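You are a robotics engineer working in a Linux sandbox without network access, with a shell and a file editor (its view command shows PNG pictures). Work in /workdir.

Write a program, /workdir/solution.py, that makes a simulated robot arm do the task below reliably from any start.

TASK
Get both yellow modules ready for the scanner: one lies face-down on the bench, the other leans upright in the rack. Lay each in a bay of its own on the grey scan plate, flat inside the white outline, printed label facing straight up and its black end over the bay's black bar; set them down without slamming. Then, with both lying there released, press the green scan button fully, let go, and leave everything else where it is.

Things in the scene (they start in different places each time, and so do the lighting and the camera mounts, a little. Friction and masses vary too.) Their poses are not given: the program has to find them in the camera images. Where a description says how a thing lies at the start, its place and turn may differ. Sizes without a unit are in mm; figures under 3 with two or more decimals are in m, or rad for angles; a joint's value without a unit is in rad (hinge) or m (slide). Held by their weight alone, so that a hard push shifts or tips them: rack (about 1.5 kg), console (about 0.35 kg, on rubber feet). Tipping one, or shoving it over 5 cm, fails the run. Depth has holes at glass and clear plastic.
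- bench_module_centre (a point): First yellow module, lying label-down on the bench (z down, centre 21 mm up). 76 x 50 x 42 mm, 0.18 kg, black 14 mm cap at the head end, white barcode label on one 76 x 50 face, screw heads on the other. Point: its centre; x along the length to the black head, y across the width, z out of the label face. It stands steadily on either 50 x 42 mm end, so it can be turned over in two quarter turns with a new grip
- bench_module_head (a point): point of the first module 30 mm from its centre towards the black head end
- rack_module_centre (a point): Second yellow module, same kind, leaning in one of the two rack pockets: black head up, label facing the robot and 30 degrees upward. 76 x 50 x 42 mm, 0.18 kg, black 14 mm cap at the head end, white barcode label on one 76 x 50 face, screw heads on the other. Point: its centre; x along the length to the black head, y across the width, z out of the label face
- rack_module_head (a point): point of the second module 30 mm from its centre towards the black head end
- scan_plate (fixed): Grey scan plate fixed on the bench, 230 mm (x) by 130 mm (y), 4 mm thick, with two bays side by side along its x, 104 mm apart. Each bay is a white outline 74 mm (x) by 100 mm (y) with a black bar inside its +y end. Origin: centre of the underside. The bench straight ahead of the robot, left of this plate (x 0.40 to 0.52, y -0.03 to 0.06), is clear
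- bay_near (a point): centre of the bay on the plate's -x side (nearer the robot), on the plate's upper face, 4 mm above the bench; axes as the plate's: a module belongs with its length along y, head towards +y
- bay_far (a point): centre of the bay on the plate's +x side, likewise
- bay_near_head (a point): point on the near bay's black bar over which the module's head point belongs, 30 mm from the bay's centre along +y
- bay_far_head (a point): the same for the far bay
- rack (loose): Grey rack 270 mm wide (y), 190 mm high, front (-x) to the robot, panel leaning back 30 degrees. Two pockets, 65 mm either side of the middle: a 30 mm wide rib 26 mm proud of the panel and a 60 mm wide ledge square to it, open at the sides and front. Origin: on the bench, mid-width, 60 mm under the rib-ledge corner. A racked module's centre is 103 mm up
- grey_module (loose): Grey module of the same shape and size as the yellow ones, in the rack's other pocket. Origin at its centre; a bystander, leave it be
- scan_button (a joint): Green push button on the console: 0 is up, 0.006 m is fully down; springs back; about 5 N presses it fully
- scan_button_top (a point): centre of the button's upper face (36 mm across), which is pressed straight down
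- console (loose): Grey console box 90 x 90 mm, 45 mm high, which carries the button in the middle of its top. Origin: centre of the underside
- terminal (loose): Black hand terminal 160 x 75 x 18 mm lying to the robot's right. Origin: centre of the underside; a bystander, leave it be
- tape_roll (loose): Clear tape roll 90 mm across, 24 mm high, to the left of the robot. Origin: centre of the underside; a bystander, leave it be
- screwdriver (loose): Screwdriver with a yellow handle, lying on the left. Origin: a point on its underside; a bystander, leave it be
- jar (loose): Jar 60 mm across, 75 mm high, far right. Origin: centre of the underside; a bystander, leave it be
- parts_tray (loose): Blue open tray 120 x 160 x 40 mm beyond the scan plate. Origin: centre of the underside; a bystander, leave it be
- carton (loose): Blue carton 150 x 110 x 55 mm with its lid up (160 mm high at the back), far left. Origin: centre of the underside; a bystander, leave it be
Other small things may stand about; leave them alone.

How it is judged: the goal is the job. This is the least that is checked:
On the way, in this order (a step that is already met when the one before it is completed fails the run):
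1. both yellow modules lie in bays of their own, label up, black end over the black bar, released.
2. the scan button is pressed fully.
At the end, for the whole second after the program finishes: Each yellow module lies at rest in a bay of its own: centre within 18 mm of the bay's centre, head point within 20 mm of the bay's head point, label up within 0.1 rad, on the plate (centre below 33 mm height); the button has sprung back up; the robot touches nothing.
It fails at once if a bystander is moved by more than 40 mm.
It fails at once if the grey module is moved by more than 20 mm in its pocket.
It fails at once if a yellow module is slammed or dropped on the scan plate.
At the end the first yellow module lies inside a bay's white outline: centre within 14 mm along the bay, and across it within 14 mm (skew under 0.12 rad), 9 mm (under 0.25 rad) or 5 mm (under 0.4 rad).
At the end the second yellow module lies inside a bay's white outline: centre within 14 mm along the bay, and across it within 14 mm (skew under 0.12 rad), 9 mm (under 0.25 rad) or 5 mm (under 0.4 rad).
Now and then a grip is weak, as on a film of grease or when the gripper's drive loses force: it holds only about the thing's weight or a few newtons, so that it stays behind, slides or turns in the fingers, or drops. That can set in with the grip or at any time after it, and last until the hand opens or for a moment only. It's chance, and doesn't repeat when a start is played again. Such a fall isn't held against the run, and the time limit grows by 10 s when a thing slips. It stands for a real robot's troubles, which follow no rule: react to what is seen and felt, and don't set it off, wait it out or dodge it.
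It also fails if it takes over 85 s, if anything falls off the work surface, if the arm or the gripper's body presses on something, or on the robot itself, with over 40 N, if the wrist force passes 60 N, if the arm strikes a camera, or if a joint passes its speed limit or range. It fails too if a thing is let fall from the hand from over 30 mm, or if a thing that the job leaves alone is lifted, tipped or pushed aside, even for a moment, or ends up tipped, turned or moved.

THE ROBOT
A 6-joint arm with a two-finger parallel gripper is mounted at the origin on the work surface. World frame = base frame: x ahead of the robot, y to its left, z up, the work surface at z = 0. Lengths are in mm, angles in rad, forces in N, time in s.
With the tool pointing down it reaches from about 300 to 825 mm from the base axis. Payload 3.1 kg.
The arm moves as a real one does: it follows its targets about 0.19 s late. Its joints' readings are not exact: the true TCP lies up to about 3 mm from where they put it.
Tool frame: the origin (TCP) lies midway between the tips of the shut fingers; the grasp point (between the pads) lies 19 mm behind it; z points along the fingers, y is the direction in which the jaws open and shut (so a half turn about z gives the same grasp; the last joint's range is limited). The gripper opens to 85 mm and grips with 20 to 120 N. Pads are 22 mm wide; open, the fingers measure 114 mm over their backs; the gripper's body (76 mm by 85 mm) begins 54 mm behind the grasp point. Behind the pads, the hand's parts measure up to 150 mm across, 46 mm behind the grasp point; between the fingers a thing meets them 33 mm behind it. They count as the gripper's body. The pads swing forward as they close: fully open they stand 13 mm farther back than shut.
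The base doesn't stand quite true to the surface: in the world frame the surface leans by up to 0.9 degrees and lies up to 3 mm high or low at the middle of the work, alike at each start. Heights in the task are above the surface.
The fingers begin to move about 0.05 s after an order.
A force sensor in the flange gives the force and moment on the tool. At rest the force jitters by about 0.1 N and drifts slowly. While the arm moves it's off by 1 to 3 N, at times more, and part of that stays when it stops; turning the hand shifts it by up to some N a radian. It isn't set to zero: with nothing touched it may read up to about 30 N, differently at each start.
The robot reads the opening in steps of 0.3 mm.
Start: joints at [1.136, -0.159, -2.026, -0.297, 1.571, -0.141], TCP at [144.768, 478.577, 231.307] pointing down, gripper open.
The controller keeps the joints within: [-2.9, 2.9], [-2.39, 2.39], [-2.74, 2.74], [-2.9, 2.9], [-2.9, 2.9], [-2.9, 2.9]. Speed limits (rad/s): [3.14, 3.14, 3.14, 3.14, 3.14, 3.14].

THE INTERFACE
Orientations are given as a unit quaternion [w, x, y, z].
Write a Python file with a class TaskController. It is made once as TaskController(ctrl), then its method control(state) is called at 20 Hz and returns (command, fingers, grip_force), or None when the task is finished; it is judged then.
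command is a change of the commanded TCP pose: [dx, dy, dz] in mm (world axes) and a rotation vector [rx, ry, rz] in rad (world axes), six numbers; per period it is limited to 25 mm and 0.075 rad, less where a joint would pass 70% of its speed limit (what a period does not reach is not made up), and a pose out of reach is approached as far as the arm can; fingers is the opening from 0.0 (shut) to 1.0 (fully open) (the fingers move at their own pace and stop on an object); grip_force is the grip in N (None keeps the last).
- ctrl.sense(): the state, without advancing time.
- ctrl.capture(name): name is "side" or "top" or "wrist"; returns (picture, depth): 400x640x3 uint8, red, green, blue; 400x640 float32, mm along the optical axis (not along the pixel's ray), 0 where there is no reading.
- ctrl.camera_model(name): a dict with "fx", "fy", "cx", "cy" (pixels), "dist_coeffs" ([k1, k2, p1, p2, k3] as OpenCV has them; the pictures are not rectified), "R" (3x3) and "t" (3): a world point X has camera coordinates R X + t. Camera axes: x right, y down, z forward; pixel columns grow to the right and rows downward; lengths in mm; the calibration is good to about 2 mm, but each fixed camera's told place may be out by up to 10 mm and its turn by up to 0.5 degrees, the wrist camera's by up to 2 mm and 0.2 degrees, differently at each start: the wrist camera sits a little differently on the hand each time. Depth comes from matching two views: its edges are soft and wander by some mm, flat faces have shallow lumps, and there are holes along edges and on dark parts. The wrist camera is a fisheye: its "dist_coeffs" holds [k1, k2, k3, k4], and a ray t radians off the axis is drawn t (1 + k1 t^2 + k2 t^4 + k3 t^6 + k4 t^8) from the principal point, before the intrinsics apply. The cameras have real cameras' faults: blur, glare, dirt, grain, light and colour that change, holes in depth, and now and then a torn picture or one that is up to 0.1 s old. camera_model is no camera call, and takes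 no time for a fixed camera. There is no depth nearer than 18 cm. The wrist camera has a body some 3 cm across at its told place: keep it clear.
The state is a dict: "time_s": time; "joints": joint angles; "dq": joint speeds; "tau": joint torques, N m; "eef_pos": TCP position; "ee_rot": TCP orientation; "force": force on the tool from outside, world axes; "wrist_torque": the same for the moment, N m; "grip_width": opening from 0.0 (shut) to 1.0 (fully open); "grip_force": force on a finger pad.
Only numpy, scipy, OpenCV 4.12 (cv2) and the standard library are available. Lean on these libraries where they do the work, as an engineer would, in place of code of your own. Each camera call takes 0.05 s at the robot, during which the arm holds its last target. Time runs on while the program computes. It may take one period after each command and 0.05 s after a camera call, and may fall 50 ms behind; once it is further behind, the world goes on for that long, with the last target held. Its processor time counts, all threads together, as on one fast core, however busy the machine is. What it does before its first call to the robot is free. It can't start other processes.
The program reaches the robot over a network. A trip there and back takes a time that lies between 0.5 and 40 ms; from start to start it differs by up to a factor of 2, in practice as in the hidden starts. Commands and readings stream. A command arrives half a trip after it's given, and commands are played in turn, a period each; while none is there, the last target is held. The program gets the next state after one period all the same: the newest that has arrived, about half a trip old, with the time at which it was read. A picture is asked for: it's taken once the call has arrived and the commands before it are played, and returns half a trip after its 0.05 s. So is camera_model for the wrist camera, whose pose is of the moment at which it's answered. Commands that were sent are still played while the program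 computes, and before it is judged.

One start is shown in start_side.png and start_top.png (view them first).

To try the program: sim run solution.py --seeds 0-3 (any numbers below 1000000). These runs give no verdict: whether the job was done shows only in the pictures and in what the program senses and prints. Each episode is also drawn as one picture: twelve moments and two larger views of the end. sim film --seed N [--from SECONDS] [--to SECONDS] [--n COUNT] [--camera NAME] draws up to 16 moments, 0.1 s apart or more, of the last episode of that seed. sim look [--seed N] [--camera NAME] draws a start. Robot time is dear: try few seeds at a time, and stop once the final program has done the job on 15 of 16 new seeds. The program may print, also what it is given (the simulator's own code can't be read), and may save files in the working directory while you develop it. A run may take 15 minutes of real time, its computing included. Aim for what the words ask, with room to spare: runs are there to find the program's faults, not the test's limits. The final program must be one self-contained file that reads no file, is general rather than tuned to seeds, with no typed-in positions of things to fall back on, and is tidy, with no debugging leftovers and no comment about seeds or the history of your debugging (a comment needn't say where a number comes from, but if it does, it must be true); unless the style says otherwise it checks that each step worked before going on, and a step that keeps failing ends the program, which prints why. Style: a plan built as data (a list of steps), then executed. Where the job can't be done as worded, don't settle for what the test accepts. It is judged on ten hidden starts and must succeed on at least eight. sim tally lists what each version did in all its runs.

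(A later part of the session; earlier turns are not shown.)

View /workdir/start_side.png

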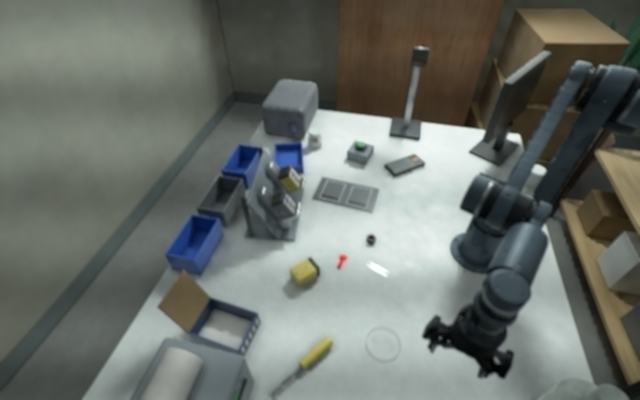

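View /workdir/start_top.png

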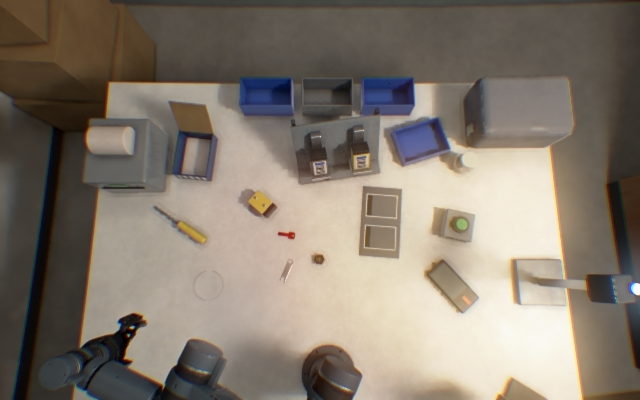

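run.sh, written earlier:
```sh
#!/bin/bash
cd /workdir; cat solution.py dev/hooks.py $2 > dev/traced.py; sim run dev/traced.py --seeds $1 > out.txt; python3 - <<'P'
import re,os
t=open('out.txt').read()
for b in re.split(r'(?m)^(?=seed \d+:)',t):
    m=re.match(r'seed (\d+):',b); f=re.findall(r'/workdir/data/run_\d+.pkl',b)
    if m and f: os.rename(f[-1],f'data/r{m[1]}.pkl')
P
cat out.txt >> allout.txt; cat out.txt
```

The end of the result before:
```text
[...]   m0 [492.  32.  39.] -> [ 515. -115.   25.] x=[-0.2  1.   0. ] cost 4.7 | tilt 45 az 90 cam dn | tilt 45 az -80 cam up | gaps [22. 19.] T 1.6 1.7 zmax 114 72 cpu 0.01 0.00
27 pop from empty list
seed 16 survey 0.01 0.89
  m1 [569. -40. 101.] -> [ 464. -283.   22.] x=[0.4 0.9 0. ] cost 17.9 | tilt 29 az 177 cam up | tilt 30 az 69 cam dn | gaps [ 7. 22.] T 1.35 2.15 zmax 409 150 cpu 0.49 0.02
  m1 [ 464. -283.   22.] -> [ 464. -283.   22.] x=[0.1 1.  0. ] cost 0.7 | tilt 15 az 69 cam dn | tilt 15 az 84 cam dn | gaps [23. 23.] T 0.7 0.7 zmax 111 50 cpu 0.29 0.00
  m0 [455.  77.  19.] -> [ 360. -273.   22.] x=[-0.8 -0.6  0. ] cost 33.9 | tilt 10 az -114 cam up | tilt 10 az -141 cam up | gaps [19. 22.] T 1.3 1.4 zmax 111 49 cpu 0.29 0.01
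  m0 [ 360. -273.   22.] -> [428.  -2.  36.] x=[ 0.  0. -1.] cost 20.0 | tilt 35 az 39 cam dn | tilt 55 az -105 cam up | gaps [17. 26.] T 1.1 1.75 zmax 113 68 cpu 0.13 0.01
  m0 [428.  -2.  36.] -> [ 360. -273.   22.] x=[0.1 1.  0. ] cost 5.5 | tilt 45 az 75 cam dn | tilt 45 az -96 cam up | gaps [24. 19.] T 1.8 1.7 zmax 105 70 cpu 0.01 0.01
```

```bash
cd /workdir; dev/run.sh 16,27,21,24
```

```text
seed 16: ran (67.87 s, 5.55 s of it while the program computed)
  peaks (forces smoothed over 0.04 s; joint_speed as a share of its limit): {'wrist_N': 13.91, 'joint_speed': 0.52}
  printed:
    [  4.3] survey plate [ 412.99 -278.12    1.19] btn [ 426.26 -436.35   64.29] [454.9  76.8  19.1] [-0.42 -0.91 -0.  ] [-0.  0. -1.] [569.  -40.4 100.1] [ 0.54 -0.08  0.84] [-0.84  0.09  0.54]
    [  4.3] TRANSFER 1 -> [ 464.8 -283.1   22.2] [0.35 0.94 0.  ] [0. 0. 1.] tilts [27. 30.] gaps [ 8. 17.] cost 17.3
    [  7.2] aim [567.7 -41.4 100.6] [ 0.51 -0.06  0.86] [-0.85  0.1   0.52]
    [ 14.4] lower z [ 465.59 -284.14   24.53]
    [ 16.4] release [ 465.1 -283.2   24.1] [ 0.35  0.94 -0.  ] [ 0. -0.  1.] bay off [-0.  -0.4  1.9] -0.259
    [ 16.4] TRANSFER 1 -> [ 464.8 -283.1   22.2] [0.1 1.  0. ] [0. 0. 1.] tilts [15. 15.] gaps [24. 23.] cost 0.7
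    [ 18.0] aim [ 465.5 -282.9   23.4] [ 0.35  0.94 -0.  ] [-0. -0.  1.]
    [ 23.6] lower z [ 464.73 -283.19   24.04]
    [ 25.6] release [ 464.2 -283.2   23.6] [0.1 1.  0. ] [0. 0. 1.] bay off [-0.2  0.5  1.4] -0.003
    [ 25.6] TRANSFER 0 -> [ 361.2 -273.1   22.2] [-0.91 -0.41  0.  ] [-0.  0. -1.] tilts [10. 10.] gaps [18. 23.] cost 34.0
    [ 27.7] aim [454.1  75.1  19.5] [-0.43 -0.9  -0.  ] [ 0.  0. -1.]
    [ 34.1] lower z [ 362.03 -273.98   23.22]
    [ 36.0] release [ 360.7 -274.5   23.7] [-0.91 -0.41 -0.  ] [-0. -0. -1.]
    [ 36.0] TRANSFER 0 -> [428.   -2.   36.2] [ 0.  0. -1.] [0.26 0.97 0.  ] tilts [35. 55.] gaps [19. 26.] cost 20.1
    [ 38.1] aim [ 361.4 -272.4   24.4] [-0.91 -0.41 -0.  ] [-0.  0. -1.]
    [ 45.3] lower z [429.17  -2.07  34.3 ]
    [ 47.2] release [428.1  -2.6  35.2] [ 0.  0. -1.] [ 0.26  0.97 -0.  ]
    [ 47.2] TRANSFER 0 -> [ 361.2 -273.1   22.2] [0.1 1.  0. ] [0. 0. 1.] tilts [45. 45.] gaps [23. 17.] cost 5.6
    [ 49.7] aim [427.7  -1.7  37.9] [ 0. -0. -1.] [ 0.27  0.96 -0.  ]
    [ 56.3] lower z [ 361.62 -273.62   23.98]
    [ 58.3] release [ 360.  -273.8   22.2] [ 0.09  1.   -0.  ] [-0. -0.  1.] bay off [-0.8  1.1  0. ] 0.008
    [ 60.3] inspect_bays [ 410.99 -279.12    1.2 ] bay off [ 0.9 -0.6  1.4] -0.009 bay off [ 2.  -0.5  0.7] 0.005
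    [ 66.4] press_button [ 424.4  -437.34   64.55]
    Done: both modules lie in their bays and the scan button was pressed.
    weak at [61.48] until [61.48]
    /workdir/data/run_1799223533177488633.pkl
seed 27: ran (56.48 s, 4.41 s of it while the program computed)
  peaks (forces smoothed over 0.04 s; joint_speed as a share of its limit): {'wrist_N': 13.62, 'joint_speed': 0.49}
  printed:
    [  4.4] survey plate [ 455.99 -244.12   -0.02] btn [ 496.2  -503.02   62.45] [556.  244.   19.1] [ 0.09 -1.   -0.  ] [ 0.  0. -1.] [659.2 193.  101.4] [ 0.54 -0.01  0.84] [-0.84 -0.06  0.54]
    [  4.4] TRANSFER 1 -> [ 506.2 -257.7   21. ] [0.26 0.97 0.  ] [0. 0. 1.] tilts [32. 25.] gaps [22. 21.] cost 4.2
    [  7.4] aim [658.4 190.2 100.5] [0.51 0.01 0.86] [-0.86 -0.    0.51]
    [ 10.3]    held [-18.5  27.5] 0.4
    [ 10.3]    held [-18.2  27. ] 0.6
    lay the modules in the bays: lift it: it is slipping in the fingers; trying again
    [ 11.9] put_down
    [ 13.6] release [657.9 189.4 100.5] [0.52 0.   0.86] [-0.86 -0.    0.52]
    [ 13.6] recover [657.9 189.4 100.5] [0.52 0.   0.86] [-0.86 -0.    0.52]
    [ 13.6] TRANSFER 1 -> [ 506.2 -257.7   21. ] [0.26 0.97 0.  ] [0. 0. 1.] tilts [34. 25.] gaps [21. 21.] cost 2.4
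    [ 15.0] aim [658.4 189.3 100.5] [0.53 0.01 0.85] [-0.85 -0.02  0.53]
    [ 22.3] lower z [ 507.13 -258.85   22.13]
    [ 24.2] release [ 507.9 -258.3   21.7] [ 0.25  0.97 -0.  ] [ 0. -0.  1.] bay off [-0.1 -1.8  0.7] 0.011
    [ 24.2] TRANSFER 0 -> [492.  -2.  35.] [ 0.  0. -1.] [0. 1. 0.] tilts [45. 45.] gaps [18. 26.] cost 20.7
    [ 26.8] aim [553.4 242.4  18.5] [ 0.12 -0.99  0.  ] [ 0. -0. -1.]
    [ 33.8] lower z [492.83  -2.11  36.22]
    [ 35.7] release [493.7  -3.2  35.1] [-0. -0. -1.] [0.02 1.   0.  ]
    [ 35.7] TRANSFER 0 -> [ 405.8 -230.5   21. ] [0.26 0.97 0.  ] [0. 0. 1.] tilts [45. 45.] gaps [26. 20.] cost 5.0
    [ 38.1] aim [493.2  -4.9  34.8] [ 0.  0. -1.] [ 0.02  1.   -0.  ]
    [ 44.8] lower z [ 406.73 -231.16   22.48]
    [ 46.8] release [ 406.6 -232.8   21.9] [ 0.27  0.96 -0.  ] [-0.  0.  1.] bay off [-2.  -1.4  0.9] -0.01
    [ 48.7] inspect_bays [ 454.99 -244.12   -0.01] bay off [-2.6 -2.6  0.4] 0.018 bay off [ 1.5 -2.5 -0.1] 0.016
    [ 54.9] press_button [ 493.44 -502.57   62.08]
    Done: both modules lie in their bays and the scan button was pressed.
    weak at [ 9.58 49.88] until [11.82 49.88]
    /workdir/data/run_1799223526552770945.pkl
seed 21: ran (50.12 s, 3.35 s of it while the program computed)
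  peaks (forces smoothed over 0.04 s; joint_speed as a share of its limit): {'wrist_N': 13.71, 'joint_speed': 0.49}
  printed:
    [  4.3] survey plate [ 400.99 -293.12    1.3 ] btn [ 491.72 -490.32   64.38] [524.8 304.2  20.4] [-0.02 -1.    0.  ] [-0. -0. -1.] [531.3 -62.4 100.6] [ 0.49 -0.1   0.86] [-0.85  0.14  0.5 ]
    [  4.3] TRANSFER 1 -> [ 447.9 -315.5   22.3] [0.43 0.9  0.  ] [0. 0. 1.] tilts [25. 35.] gaps [15. 15.] cost 4.8
    [  6.7] aim [531.1 -62.  101.1] [ 0.52 -0.09  0.85] [-0.84  0.15  0.53]
    [ 13.8] lower z [ 448.21 -316.44   23.62]
    [ 15.7] release [ 448.2 -315.6   22.5] [ 0.42  0.91 -0.  ] [-0.  0.  1.] bay off [ 0.1 -0.2  0.2] 0.013
    [ 15.7] TRANSFER 0 -> [ 354.1 -270.7   39.3] [0. 0. 1.] [-0.65 -0.76  0.  ] tilts [40. 50.] gaps [19. 22.] cost 23.9
    [ 18.5] aim [522.1 303.2  20.2] [-0.01 -1.    0.  ] [ 0. -0. -1.]
    [ 25.9] lower z [ 354.73 -271.65   40.52]
    [ 27.9] release [ 354.6 -270.2   40.2] [-0.  0.  1.] [-0.64 -0.77 -0.  ]
    [ 27.9] TRANSFER 0 -> [ 354.1 -270.7   22.3] [0.43 0.9  0.  ] [0. 0. 1.] tilts [60. 30.] gaps [20. 20.] cost 5.8
    [ 31.8] aim [ 356.4 -270.7   40.4] [-0.  0.  1.] [-0.64 -0.77 -0.  ]
    [ 38.7] lower z [ 354.74 -271.4    23.9 ]
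    [ 40.7] release [ 355.1 -271.1   23.8] [ 0.41  0.91 -0.  ] [-0. -0.  1.] bay off [ 0.1 -1.1  1.5] 0.021
    [ 42.4] inspect_bays [ 399.99 -293.12    1.3 ] bay off [ 0.9 -2.3  0.4] 0.007 bay off [ 1.5 -2.8 -0. ] 0.004
    [ 48.6] press_button [ 488.65 -491.46   63.06]
    Done: both modules lie in their bays and the scan button was pressed.
    weak at [43.57] until [43.57]
    /workdir/data/run_1799223508451416268.pkl
seed 24: ran (53.02 s, 4.37 s of it while the program computed)
  peaks (forces smoothed over 0.04 s; joint_speed as a share of its limit): {'wrist_N': 13.02, 'joint_speed': 0.49}
  printed:
    [  4.3] survey plate [ 565.99 -105.12    4.61] btn [ 530.55 -359.6    66.49] [527.8 185.2  22.4] [ 0.11 -0.99  0.  ] [ 0. -0. -1.] [639.7  79.7 103.2] [ 0.54 -0.04  0.84] [-0.84  0.07  0.54]
    [  4.3] TRANSFER 1 -> [617.2 -96.   25.6] [-0.18  0.98  0.  ] [0. 0. 1.] tilts [32. 25.] gaps [23. 21.] cost 3.8
    [  6.9] aim [641.9  80.6 102.2] [ 0.53 -0.05  0.85] [-0.84  0.08  0.53]
    [  9.9]    held [ 7.  -4.3] 9.2
    [  9.9]    held [3.9 0.4] 7.1
    [ 15.1] lower z [618.31 -96.26  22.33]
    [ 17.0] release [ 616.5 -100.2   21.4] [-0.18  0.98 -0.  ] [-0.  0.  1.] bay off [-4.   1.4 -4.3] 0.006
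    [ 17.0] TRANSFER 0 -> [492.   32.   39.3] [ 0.  0. -1.] [0. 1. 0.] tilts [50. 40.] gaps [11. 26.] cost 20.6
    [ 19.4] aim [521.2 182.2  18.5] [ 0.11 -0.99  0.  ] [ 0. -0. -1.]
    [ 24.8]    held [9.4 9.9] 22.8
    [ 24.8]    held [6.6 9.9] 15.6
    [ 26.6]    held [-6.2 -7.9] -12.6
    [ 26.6]    held [-7.8 -8.6] -12.8
    lay the modules in the bays: carry it: it is slipping in the fingers; trying again
    [ 30.5] put_down
    [ 32.2] release [490.5  30.5  36.9] [ 0.  0. -1.] [0. 1. 0.]
    [ 32.2] recover [490.5  30.5  36.9] [ 0.  0. -1.] [0. 1. 0.]
    [ 32.2] TRANSFER 0 -> [ 514.8 -114.3   25.6] [-0.18  0.98  0.  ] [0. 0. 1.] tilts [45. 45.] gaps [26. 21.] cost 4.6
    [ 34.5] aim [489.9  30.4  34.6] [-0.  0. -1.] [0.02 1.   0.  ]
    [ 41.4] lower z [ 515.77 -114.6    23.7 ]
    [ 43.4] release [ 513.5 -116.    23.2] [-0.16  0.99 -0.  ] [0. 0. 1.] bay off [-1.4  1.6 -2.4] -0.019
    [ 45.3] inspect_bays [ 562.99 -105.12    4.61] bay off [-0.2 -2.8 -2.2] -0.007 bay off [-2.2 -2.2 -3.1] 0.023
    [ 51.5] press_button [ 526.83 -359.81   63.71]
    Done: both modules lie in their bays and the scan button was pressed.
    weak at [46.48] until [46.48]
    /workdir/data/run_1799223514213633419.pkl
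seed 16 drawn, picture: /workdir/pics/film_14_16.png
seed 21 drawn, picture: /workdir/pics/film_14_21.png
seed 24 drawn, picture: /workdir/pics/film_14_24.png
seed 27 drawn, picture: /workdir/pics/film_14_27.png
4 run
```

```bash
cd /workdir; python3 dev/show.py 24 5 36; cat > dev/ends.py <<'EOF'
from show import *
ims=[]
for s in sys.argv[1:]:
    L,P,E=load(s); a,b=P[0]['im'],P[-2]['im']
    f=lambda x:cv2.resize(np.clip(x[60:340,110:560,::-1]*(170/np.median(x[100:300,150:500])),0,255).astype('u1'),None,fx=1,fy=1)
    d=cv2.medianBlur(P[-2]['d'],5)-cv2.medianBlur(P[0]['d'],5); d[(P[-2]['d']==0)|(P[0]['d']==0)]=0
    g=np.dstack([f(a)[...,1],f(b)[...,1],f(b)[...,1]])
    w=[p for p in P if p['step']=='inspect_bays']; w=(w or P)[-1]['im']
    im=np.hstack([f(a),f(b),g,cv2.resize(np.clip(w[...,::-1]*(150/np.median(w)),0,255).astype('u1'),(448,280),interpolation=cv2.INTER_AREA)]); cv2.putText(im,s,(5,25),0,.9,(0,0,255),2); ims.append(im)
grid(ims,1,'m3.png')
EOF
python3 dev/ends.py 16 27 21 24
```

View /workdir/m.png

View /workdir/m3.png

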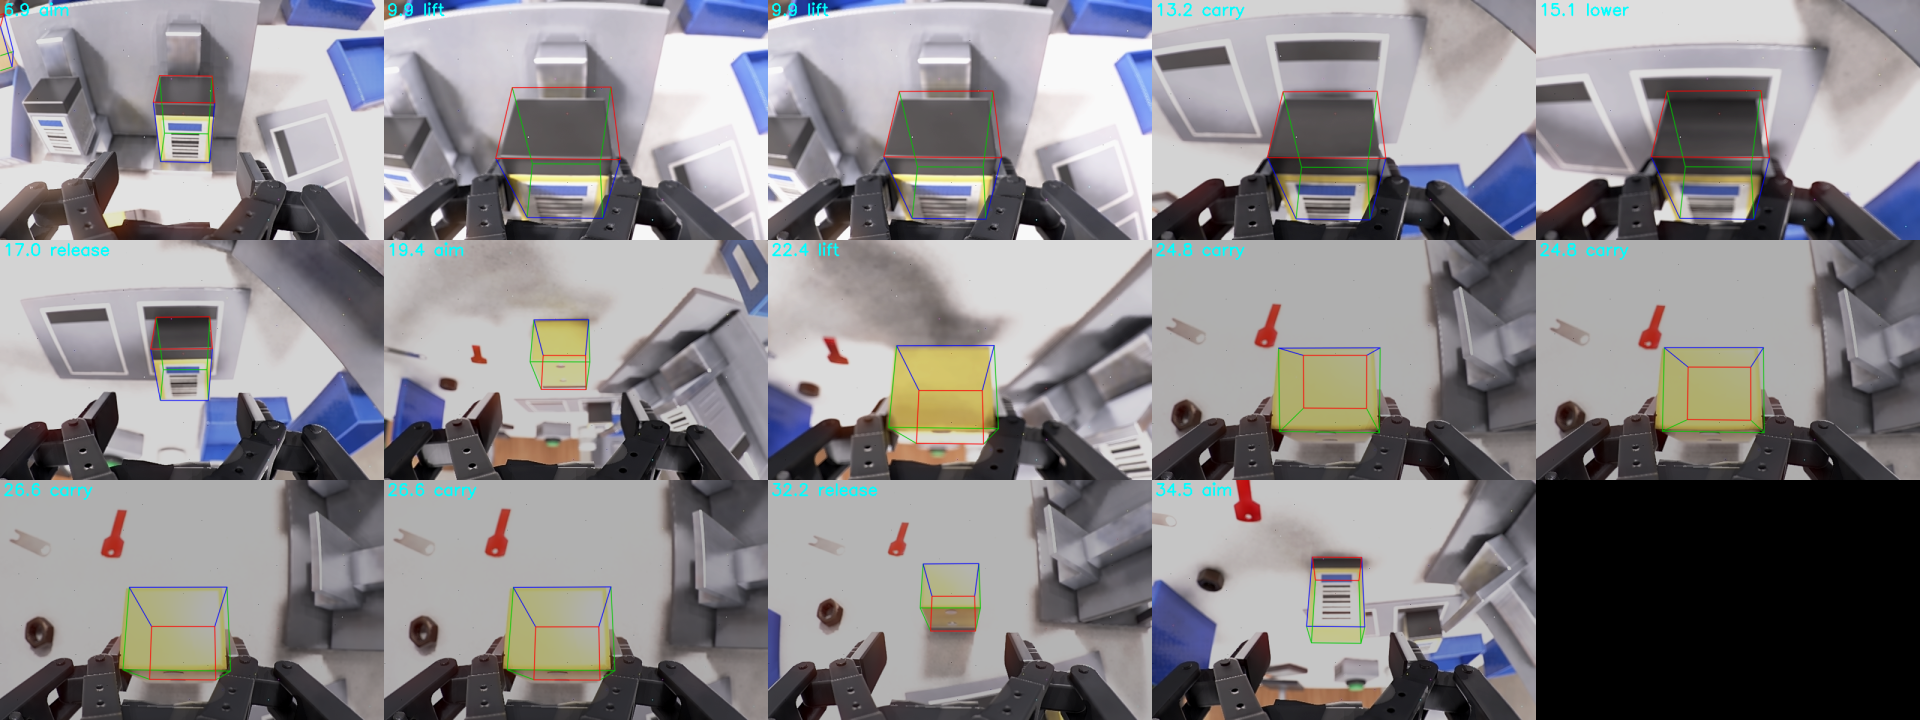

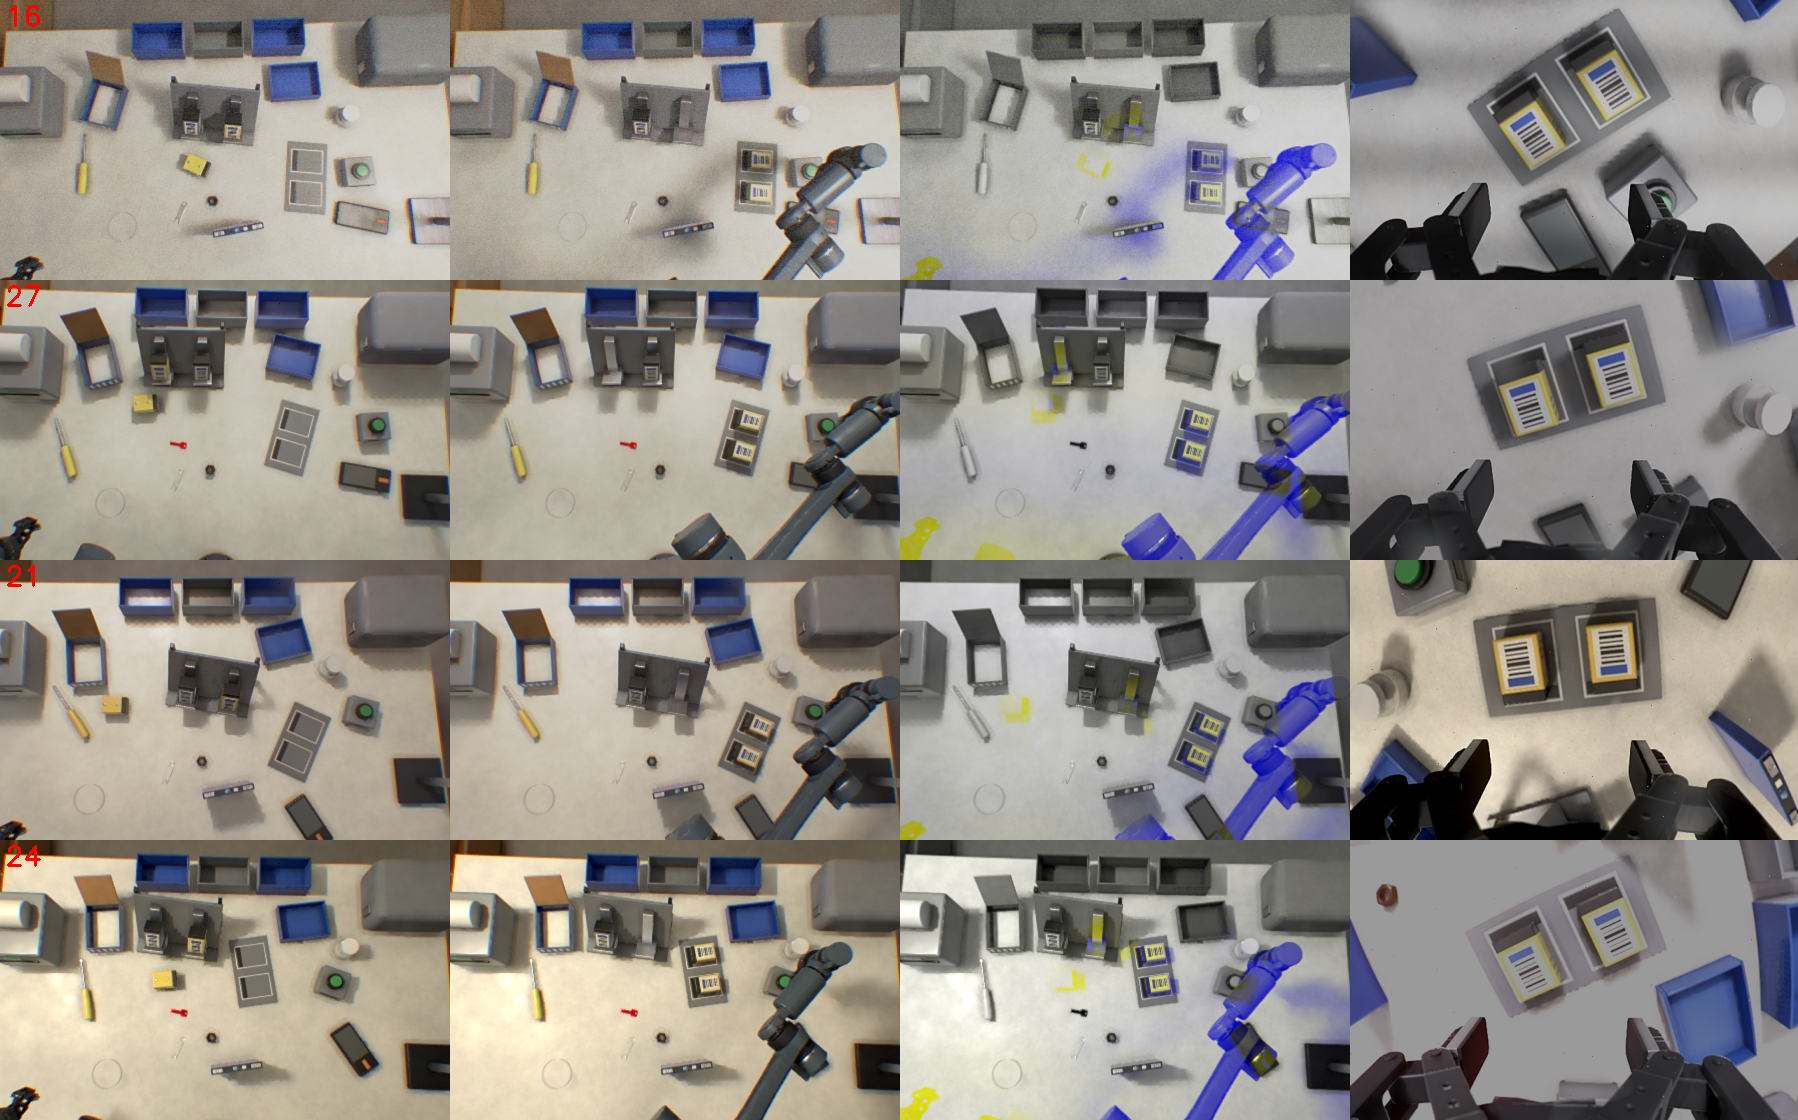

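```bash
cd /workdir; PYTHONPATH=dev python3 - <<'EOF'
from ed import *
between('def fit_held_module','# ---------------------------------------------------------------- obstacles','''def fit_held_module(view, tool, hold):
    """Best pose of the held module in the tool frame, and how strongly the picture prefers it to hold.

    The module is too near for depth, but between the pads it can only slide and turn in one plane.
    Glare can wash yellow out, so pale pixels guide the fit but are no evidence of a slip.
    The pose is None if nothing fits.
    """
    window = np.s_[2::4, 120:500:4]
    origin = to_local(tool, view.origin)
    rays = view.lens.rays[window].reshape(-1, 3) @ (tool[:3, :3].T @ view.camera[:3, :3]).T
    yellow, brightness = view.yellow[window], view.colours[1][window]
    count, labels, stats, _ = cv2.connectedComponentsWithStats(
        cv2.dilate(yellow.astype(np.uint8), np.ones((3, 3), np.uint8)))
    if count < 2:
        return None, 1.0
    patches = np.bincount(labels[yellow & cast_rays(hold, origin, rays)[0].reshape(yellow.shape)], minlength=count)
    on_module = patches > 0.3 * stats[:, cv2.CC_STAT_AREA] / 2
    on_module[1 + (stats[1:, cv2.CC_STAT_AREA] + 3 * patches[1:]).argmax()] = True
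    hull = filled_hull(yellow & on_module[labels])
    pale = ~yellow & (brightness > 0.75 * np.percentile(brightness, 95))
    pixels = np.array([hull, yellow, view.yellowness[window] > 2.2, pale]).reshape(4, -1)

    def moved(change):
        return pose(turn([0, change[2] / 45, 0]) @ hold[:3, :3], hold[:3, 3] + [change[0], change[3], change[1]])

    def cost(change, stride=1, pale_weight=0.3):
        hit, _, body, expected = cast_rays(moved(change), origin, rays[::stride])
        inside, maybe_yellow, surely_yellow, washed_out = pixels[:, ::stride]
        wrong = (np.sum(inside & ~body) + np.sum(expected & ~maybe_yellow & ~washed_out)
                 + 0.5 * np.sum(body & ~expected & surely_yellow) + 0.5 * np.sum(hit & ~body & washed_out)
                 + pale_weight * np.sum(body & ~inside))
        return wrong / max(np.sum(inside), 600 / stride) + 0.01 * max(abs(change[3]) - 2, 0) ** 2

    def refine(start):
        return optimize.minimize(cost, start, method="Nelder-Mead", options={
            "initial_simplex": start + np.vstack([np.zeros(4), np.diag([3, 3, 3, 1.5])]),
            "maxfev": 80, "xatol": 0.3, "fatol": 2e-3})

    best = refine(np.zeros(4))
    if best.fun > 0.25 or np.abs(best.x).max() > 6:
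        grid = itertools.product((-24, -12, 0, 12, 24), (-6, 6, 18, 30), range(-60, 61, 12), [0])
        starts = sorted(grid, key=partial(cost, stride=7))[:3]
        best = min([best] + [refine(np.array(start, float)) for start in starts], key=lambda fit: fit.fun)
    unmoved = min(cost((*change, best.x[3]), pale_weight=0) for change in itertools.product((-2, 2), repeat=3))
    evidence = min(unmoved, cost((0, 0, 0, best.x[3]), pale_weight=0)) - cost(best.x, pale_weight=0)
    return moved(best.x * (1, 1, 1, 0)) if best.fun < 0.6 else None, evidence


''')
save()
EOF
cat > dev/t6.py <<'EOF'
from show import *
rng=np.random.default_rng(0)
def err(a,b): return 'None            ' if a is None else f"{a[0,3]-b[0,3]:5.1f}{a[2,3]-b[2,3]:5.1f}{np.degrees(Rotation.from_matrix(a[:3,:3]@b[:3,:3].T).as_rotvec()[1]):6.1f}"
H=np.linalg.inv(GRIPS)
for s in sys.argv[1:]:
    L,P,E=load(s); nom=None
    for p in P:
        if p['hold'] is None: continue
        if np.abs(H-p['hold']).max((1,2)).min()<1e-6: nom=p['hold']
        t=time.time(); h,e=fit_held_module(p['v'],p['tool'],nom); o=f"{s:3}{p['t']:5.1f} {p['step']:6} cam{(np.linalg.inv(nom)@[68,8,-140,1])[[0,2]].round()!s:14} {err(h,nom)} ev {e:5.2f} {time.time()-t:.2f}s"
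        for d in((0,0,12),(0,0,-12),(-6,-6,0),(6,-6,-30),(-6,-6,30)):
            w=pose(turn([0,np.radians(d[2]),0])@nom[:3,:3],nom[:3,3]+[d[0],0,d[1]]); h,e=fit_held_module(p['v'],p['tool'],w); o+=f" |{err(h,nom)} {e:4.2f}"
        print(o)
EOF
export OPENBLAS_NUM_THREADS=1; python3 dev/t6.py 8 16 21 24 27
```

```text
8    9.9 lift   cam[125.  81.]      0.0 -0.2  -0.1 ev  0.00 0.08s | -0.5 -0.5  -1.9 0.39 | -2.5  2.3  -2.7 0.17 | -2.0 -1.1  -5.4 0.39 |  7.4  3.5 -61.5 0.15 |  2.3 -2.6   0.2 0.98
8   13.2 carry  cam[125.  81.]      0.7  0.1   0.1 ev  0.02 0.08s |  0.7  0.2   0.2 0.40 |  0.9 -0.3   0.5 0.22 |  1.7 -0.6   1.0 0.47 | -3.6  6.3  -1.2 0.61 |  1.6 -0.5   1.3 1.07
8   14.6 lower  cam[125.  81.]      0.2 -0.2   0.0 ev  0.00 0.07s | -0.2  0.4   0.1 0.36 | -4.1  2.7  -3.8 0.21 | -0.7 -0.4  -1.6 0.41 |  2.3 -2.8   1.0 0.59 |  1.6 -2.1   0.5 1.04
8   21.7 lift   cam[-145.  -49.]   -1.0 -1.5   1.3 ev -0.01 0.09s | -2.4 -3.6  -4.2 0.06 | -2.9 -2.4  -5.0 0.02 | -2.6 -2.8  -5.6 0.04 | -1.9 -2.5  -2.5 0.08 | -2.2 -2.3  -2.7 0.38
8   21.7 lift   cam[-145.  -49.]   -1.2 -1.5   1.9 ev -0.01 0.08s |  3.9 -4.4  14.7 0.00 | -2.7 -3.7  -5.4 0.03 | -2.6 -3.4  -3.9 0.03 | -2.8 -3.6  -3.8 0.09 | -2.4 -3.4  -4.5 0.40
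8   24.1 carry  cam[-145.  -49.]    0.4 -1.1   1.1 ev  0.00 0.06s |  0.1 -0.8   1.4 0.08 |  0.1 -0.8   1.6 0.08 |  0.4 -1.1   1.1 0.14 |  0.3 -0.9   1.6 0.21 |  0.4 -1.0   1.7 0.58
8   25.5 lower  cam[-145.  -49.]    0.5 -0.3   1.1 ev  0.00 0.06s |  0.7 -0.2   0.9 0.08 |  0.7 -0.3   1.0 0.08 |  0.4 -0.3   0.8 0.15 |  0.8 -0.4   0.9 0.20 |  0.4 -0.2   0.7 0.61
8   32.4 lift   cam[-49. 145.]     17.4 14.2  -2.2 ev  0.39 0.33s | 16.9 15.0  -2.1 0.39 | 17.6 14.9  -1.4 0.48 | 17.3 15.0  -1.5 0.49 | 17.5 14.9  -1.5 0.48 | 17.4 15.0  -1.7 0.56
8   32.4 lift   cam[-49. 145.]     17.2 14.8  -0.6 ev  0.38 0.33s | 16.8 14.7  -2.8 0.38 | 17.4 14.5  -1.7 0.46 | 17.1 14.6  -1.7 0.49 | 17.2 14.5  -1.4 0.45 | 17.2 14.5  -1.8 0.57
8   41.9 lift   cam[-49. 145.]      0.3  0.9   1.3 ev  0.00 0.06s |  1.9  1.4  12.1 0.01 | -0.6  1.1  -0.7 0.09 |  0.4  1.0   0.7 0.17 |  0.7  0.5   0.6 0.41 |  0.7 -0.3   2.9 0.28
8   44.3 carry  cam[-49. 145.]      1.0  1.6   1.4 ev  0.03 0.07s |  1.8  2.6   8.8 -0.00 |  0.8  1.6   0.7 0.11 |  0.9  1.5   3.0 0.17 |  0.8  1.6   3.3 0.36 |  0.5  1.5   2.1 0.25
8   46.1 lower  cam[-49. 145.]      3.6 -3.8   1.5 ev  0.02 0.07s |  3.7 -3.3   6.0 0.07 |  3.1 -3.3   1.5 0.10 |  3.6 -4.4   1.7 0.22 |  3.8 -4.7   2.0 0.30 |  3.0 -3.5   1.5 0.28
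8   46.1 lower  cam[-49. 145.]      3.7 -5.1   1.4 ev  0.03 0.09s |  3.8 -3.7   6.4 0.06 |  3.7 -5.1   1.9 0.10 |  3.8 -5.0   2.6 0.21 |  3.6 -4.8   2.5 0.30 |  3.1 -4.3   0.8 0.29
16  10.2 lift   cam[125.  81.]      1.6 -1.5  -0.4 ev  0.04 0.08s |  4.7 -4.8   1.6 0.39 | -3.4  2.5  -5.2 0.13 |  5.5 -6.9   1.1 0.41 |  2.6 -2.9  -0.1 0.52 |  4.3 -4.1   1.3 0.94
16  12.9 carry  cam[125.  81.]      2.6 -1.3   1.1 ev  0.05 0.09s |  4.2 -3.8   1.7 0.35 | -2.9  0.9  -5.8 0.15 | -1.2 -1.6  -5.2 0.46 |  2.3 -1.7   0.3 0.56 | -0.6  2.1  -1.0 1.07
16  14.4 lower  cam[125.  81.]      2.4 -1.4   0.6 ev  0.02 0.06s |  3.1 -3.3   0.4 0.37 |  4.6 -4.4   1.6 0.12 |  3.7 -3.6   0.9 0.42 | -6.8 11.4  -3.0 0.42 |  4.8 -4.8   1.6 1.14
16  20.9 lift   cam[100. 110.]      1.0  1.7   0.7 ev  0.02 0.06s |  3.2 -1.8   2.4 0.17 |  1.2  0.9   1.2 0.05 | -2.3 -1.9  -6.8 0.22 |  1.4 -0.2   2.7 0.31 |  2.0 -0.1   1.5 0.82
16  22.2 carry  cam[100. 110.]      2.6  1.4   1.3 ev  0.02 0.06s |  2.6  1.3   1.4 0.19 | -1.7 -0.2  -7.0 0.01 | -1.3 -0.8  -6.6 0.28 |  5.2 -0.7   3.7 0.30 |  3.0  1.5   4.5 0.83
16  23.6 lower  cam[100. 110.]      1.8 -1.7   1.3 ev  0.02 0.06s |  4.6 -1.9   5.6 0.18 | -3.8  0.3  -6.5 0.05 | -2.0 -1.9  -5.3 0.23 | -1.8  3.6  -1.1 0.30 |  4.1 -3.0   3.6 0.84
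16  30.6 lift   cam[ -44. -142.]    0.4 -1.5   2.7 ev  0.02 0.07s | -1.3  1.0  14.2 -0.00 |  1.0 -3.8  -5.0 0.03 |  1.7 -3.0   0.8 0.12 | -3.3 -2.0  40.5 0.17 | -3.2 -1.8  32.4 0.03
16  32.6 carry  cam[ -44. -142.]    0.2 -0.5   2.2 ev  0.00 0.07s |  0.1 -0.5   1.8 0.03 |  0.6 -2.4  -4.3 0.02 |  1.7 -2.8  -0.3 0.13 | -3.3 -0.4  38.1 0.15 | -3.4 -0.1  36.7 0.06
16  34.1 lower  cam[ -44. -142.]    1.6 -2.8   0.9 ev  0.02 0.08s | -2.8  0.9  13.5 0.00 |  0.7 -4.2  -6.2 0.03 |  1.5 -2.6   0.5 0.10 |  1.8 -4.2  -3.1 0.16 | -0.8 -3.7 -11.1 0.03
16  41.1 lift   cam[-133.  -72.]    2.6 -4.5   0.6 ev  0.02 0.07s |  3.7 -1.2   7.3 0.02 |  2.3 -4.2   0.5 0.06 |  2.1 -4.5   1.3 0.13 |  2.1 -4.7   1.7 0.08 |  2.6 -4.6   0.8 0.32
16  43.6 carry  cam[-133.  -72.]    3.1 -2.1  -0.7 ev  0.02 0.08s |  3.3 -2.6   0.5 0.09 |  4.4 -0.6  -9.2 0.03 |  3.3 -2.6   0.6 0.22 |  7.5 -1.4 -23.5 0.02 |  3.5 -2.3   0.8 0.49
16  45.3 lower  cam[-133.  -72.]    3.8 -2.6   1.5 ev  0.03 0.08s |  3.8 -2.2   1.4 0.08 |  3.7 -2.2   1.1 0.06 |  3.6 -2.1   1.4 0.23 |  6.5 -0.1 -25.4 0.01 |  3.3 -2.3   2.5 0.46
16  52.6 lift   cam[-49. 145.]      0.5 -1.2  -1.1 ev  0.01 0.07s |  1.2  0.7  12.0 -0.00 | -0.5 -0.1  -1.2 0.08 | -0.5 -0.3  -1.8 0.16 | -0.2 -0.8  -1.4 0.37 |  0.4 -2.2   7.3 0.24
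16  54.9 carry  cam[-49. 145.]     -0.3  1.9   0.7 ev  0.02 0.08s |  1.0  2.0  10.3 -0.00 | -0.8  2.8   0.3 0.10 | -0.8  2.8   1.1 0.14 | -1.0  3.3   1.4 0.38 | -0.8  2.8   0.6 0.25
16  56.3 lower  cam[-49. 145.]     -0.7  1.6   1.2 ev  0.04 0.08s | -0.1  4.1  10.7 0.01 |  0.1  1.9   2.2 0.10 | -0.3  2.0   3.8 0.15 | -0.7  2.8   2.5 0.42 | -0.6  2.5   2.7 0.24
21   9.6 lift   cam[133.  72.]     -0.3  0.8  -0.1 ev  0.00 0.07s |  1.8 -2.4   0.4 0.42 | -3.1  4.9  -1.0 0.16 | -0.8  1.3  -0.5 0.41 | 15.6  2.3 -57.3 0.19 |  0.3  0.3   0.1 0.90
21  12.2 carry  cam[133.  72.]      1.1 -0.1   1.3 ev  0.03 0.07s | -2.2  4.1  -0.2 0.43 |  1.5 -0.3   0.8 0.18 |  3.2 -2.5   1.3 0.48 |  3.3 -3.8   1.5 0.56 |  1.2 -0.6  -0.0 1.02
21  13.8 lower  cam[133.  72.]      0.7 -0.6  -0.2 ev  0.01 0.07s |  2.5 -2.6  -0.3 0.46 |  3.7 -4.8  -0.1 0.15 |  4.8 -5.2   1.2 0.48 |  4.5 -5.0   0.7 0.56 |  4.6 -5.0   0.9 1.09
21  21.4 lift   cam[  36. -148.]    1.4 -1.0   3.6 ev  0.01 0.07s |  2.9  0.6   9.7 0.01 |  1.2  2.4   9.1 0.10 |  1.4 -4.7  -1.7 0.16 |  2.4 -6.6  -2.3 0.30 |  4.0  0.1  11.5 0.33
21  24.4 carry  cam[  36. -148.]    1.4 -1.8   2.7 ev  0.02 0.07s |  1.4  1.1   7.6 0.02 |  2.0 -6.4  -2.5 0.10 |  2.0 -6.4  -2.4 0.15 |  1.9 -5.3  -1.0 0.28 |  2.3 -6.7  -2.2 0.28
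21  25.9 lower  cam[  36. -148.]    5.2 -5.1   7.3 ev  0.03 0.08s |  5.3 -2.9  11.4 0.03 |  9.3 -4.9  19.3 0.11 |  7.4 -2.9  17.2 0.13 |  7.4 -2.7  17.5 0.27 |  7.2 -3.2  16.1 0.27
21  34.9 lift   cam[  8. 149.]      0.5 -1.2   3.0 ev  0.03 0.06s |  2.5  0.1  12.7 0.02 |  0.1 -1.5   1.4 0.08 | -0.4 -3.8  -4.3 0.15 | -0.4 -3.8  -4.1 0.32 | -0.2 -3.1  -2.6 0.35
21  37.3 carry  cam[  8. 149.]      0.5 -0.3   1.4 ev  0.01 0.06s |  2.0  2.1  11.1 0.01 |  0.1 -3.0  -5.7 0.05 |  3.6  2.1  16.1 0.17 |  0.4 -4.2  -6.5 0.26 |  3.3  2.4  15.3 0.27
21  38.7 lower  cam[  8. 149.]      0.5 -0.6   1.3 ev  0.01 0.06s |  2.4  1.4  11.4 0.01 |  0.4 -4.0  -5.3 0.06 |  0.4 -5.2  -7.5 0.17 |  1.9 -7.5  -7.8 0.26 |  1.0 -8.3 -11.0 0.26
24   9.9 lift   cam[117.  91.]      0.9  1.0   4.2 ev  0.03 0.09s |  2.5  2.0   7.3 0.11 |  1.2  3.8   7.3 0.23 | -6.6 13.7   3.5 0.29 |  0.6  5.1   6.2 0.54 |  2.5  1.9   7.2 0.90
24   9.9 lift   cam[117.  91.]     -0.5  1.9   1.5 ev  0.04 0.09s |  2.5  1.6   7.5 0.11 |  1.1  3.8   6.9 0.22 | -1.4  5.8   4.8 0.36 | -2.1  5.1   3.3 0.53 |  3.5 -0.7   5.8 0.91
24  13.2 carry  cam[117.  91.]     -0.8  2.5   2.1 ev  0.04 0.09s |  2.1  3.5   7.5 0.12 | -0.1  4.9   4.7 0.27 | -2.4  7.9   4.5 0.40 | -4.8 11.8   4.1 0.52 |  2.2  3.0   7.4 1.01
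24  15.1 lower  cam[117.  91.]      0.8  1.8   3.6 ev  0.03 0.09s |  2.7  1.5   7.3 0.13 |  1.5  4.3   6.5 0.20 | -3.0  7.3   2.7 0.33 | -4.0  9.6   4.1 0.47 |  0.2  5.6   7.3 0.92
24  22.4 lift   cam[-150.  -37.]    1.1 -0.8   3.7 ev  0.01 0.07s |  5.2 -0.3  12.0 0.03 |  1.6 -3.1   3.6 0.05 | -2.1 -3.1  -5.2 0.05 | -4.6 -8.2 -17.4 0.16 | -4.4 -7.4 -15.5 0.36
24  24.8 carry  cam[-150.  -37.]    3.5  2.8   7.6 ev  0.05 0.09s |  3.0  5.3   9.6 0.08 |  4.1  2.5   8.4 0.11 |  3.7  2.6   8.1 0.22 |  3.9  2.2   8.0 0.16 |  3.8  2.5   7.7 0.78
24  24.8 carry  cam[-150.  -37.]    4.8  4.6   7.9 ev  0.07 0.32s |  5.0  3.4   7.9 0.14 |  5.7  4.3   9.5 0.12 |  5.3  3.6   8.5 0.29 |  5.6  3.7   9.0 0.17 |  5.1  3.5   8.2 0.87
24  26.6 carry  cam[-150.  -37.]    1.7  0.1   2.8 ev  0.01 0.07s |  4.7  0.2  10.7 0.05 |  1.9 -0.2   2.8 0.04 |  2.6  0.1   4.5 0.14 |  2.5 -1.2   2.7 0.08 |  1.4 -0.3   4.0 0.64
24  26.6 carry  cam[-150.  -37.]    0.3 -0.6   2.8 ev  0.01 0.07s |  3.8  0.3  12.0 0.01 |  0.3 -1.1   3.2 0.04 |  0.2 -0.7   2.9 0.11 | 13.5  0.3  28.3 0.07 | -0.2 -0.1   2.4 0.57
24  37.4 lift   cam[-49. 145.]      0.9  1.5   3.5 ev  0.03 0.06s |  1.3  4.4   9.1 0.00 |  0.2  1.8   2.5 0.13 |  1.2  1.2   3.5 0.15 |  1.2  3.0   6.8 0.30 |  1.3  4.2   8.9 0.25
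24  39.7 carry  cam[-49. 145.]      0.4  4.6   1.7 ev  0.01 0.07s |  2.7  4.7  11.0 0.00 |  0.1  5.7   2.6 0.07 | -0.0  6.0   2.7 0.14 |  0.2  5.0   3.8 0.20 |  0.2  5.0   4.1 0.25
24  41.4 lower  cam[-49. 145.]      0.3  3.7   4.9 ev  0.02 0.06s |  1.5  3.2   6.7 0.02 | -0.9  5.6  -5.0 0.05 |  0.1  4.6   3.4 0.14 | -0.0  4.7   3.3 0.20 |  0.0  5.0   2.8 0.26
27  10.3 lift   cam[117.  91.]    -13.6 20.0   2.5 ev  0.30 0.31s |-21.9 28.3  -3.9 0.23 |-14.0 20.6   1.9 0.57 |-17.7 25.9   1.3 0.41 |-16.5 24.7   1.2 0.89 |-19.2 26.4  -0.9 0.89
27  10.3 lift   cam[117.  91.]    -14.4 21.6   2.0 ev  0.30 0.28s |-12.7 19.0   2.5 0.24 |-20.1 29.2   0.5 0.57 |-16.8 24.8   1.1 0.40 |-16.5 24.3   1.7 0.90 |-18.1 25.0  -1.0 0.88
27  17.9 lift   cam[117.  91.]     -0.1 -0.1   0.5 ev  0.01 0.05s |  1.9 -0.2   3.9 0.24 |  0.9  1.0   4.1 0.22 | -3.3 -1.7  -6.8 0.33 |  3.1 -1.9   5.1 0.51 | -2.7  6.6   2.3 0.81
27  20.7 carry  cam[117.  91.]      0.4  0.0   0.9 ev  0.03 0.06s |  1.5  0.2   2.5 0.31 | -5.6  3.6  -5.9 0.17 | -2.9 -1.4  -6.3 0.39 |  2.2 -0.9   2.6 0.51 |  3.1 -1.9   3.8 1.03
27  22.3 lower  cam[117.  91.]      0.5  1.3   1.6 ev  0.02 0.06s |  2.8 -0.4   3.9 0.25 |  0.7  0.8   2.0 0.17 |  2.0 -0.8   2.3 0.41 | -3.1  6.9   0.2 0.40 |  2.6 -0.5   4.5 0.96
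27  29.8 lift   cam[-145.  -49.]   -0.4 -1.2   1.1 ev  0.02 0.06s | -0.7 -1.6  -0.5 0.09 | -1.0 -1.5   0.0 0.07 | -1.2 -1.1  -0.4 0.10 | -1.5 -2.3  -2.1 0.16 | -1.5 -2.9  -2.3 0.41
27  32.3 carry  cam[-145.  -49.]    0.7 -1.1   1.7 ev  0.01 0.07s |  0.8 -1.0   1.5 0.09 |  0.7 -1.0   1.5 0.05 |  0.7 -1.0   1.1 0.13 |  0.5 -0.9   1.8 0.09 |  0.7 -1.3   2.0 0.53
27  33.8 lower  cam[-145.  -49.]    1.1 -2.1   1.5 ev  0.01 0.07s |  0.5 -1.4   1.5 0.10 |  0.8 -1.5   1.2 0.04 |  0.7 -1.6   1.6 0.16 |  0.7 -1.6   1.6 0.08 |  0.3 -0.8   1.5 0.60
27  41.0 lift   cam[-49. 145.]     -0.3  1.0   2.5 ev  0.04 0.07s |  1.7  1.1   7.9 0.01 | -0.0  0.2   3.0 0.11 | -0.2  0.8   3.2 0.16 | -0.1  0.7   3.3 0.45 | -1.1  1.1   1.5 0.26
27  43.4 carry  cam[-49. 145.]      0.2  2.3   4.2 ev  0.04 0.08s |  0.4  2.2   5.7 0.02 | -1.2  4.2   3.7 0.09 |  0.3  2.3   4.5 0.16 |  0.5  2.3   3.5 0.34 |  0.1  2.7   3.5 0.25
27  44.8 lower  cam[-49. 145.]      0.5  1.5   3.5 ev  0.03 0.09s |  1.7  1.6   7.7 0.01 |  0.5  1.1   4.4 0.11 |  2.1 -0.8   4.5 0.14 |  0.5  1.5   3.4 0.32 |  0.6  1.1   3.8 0.25
```

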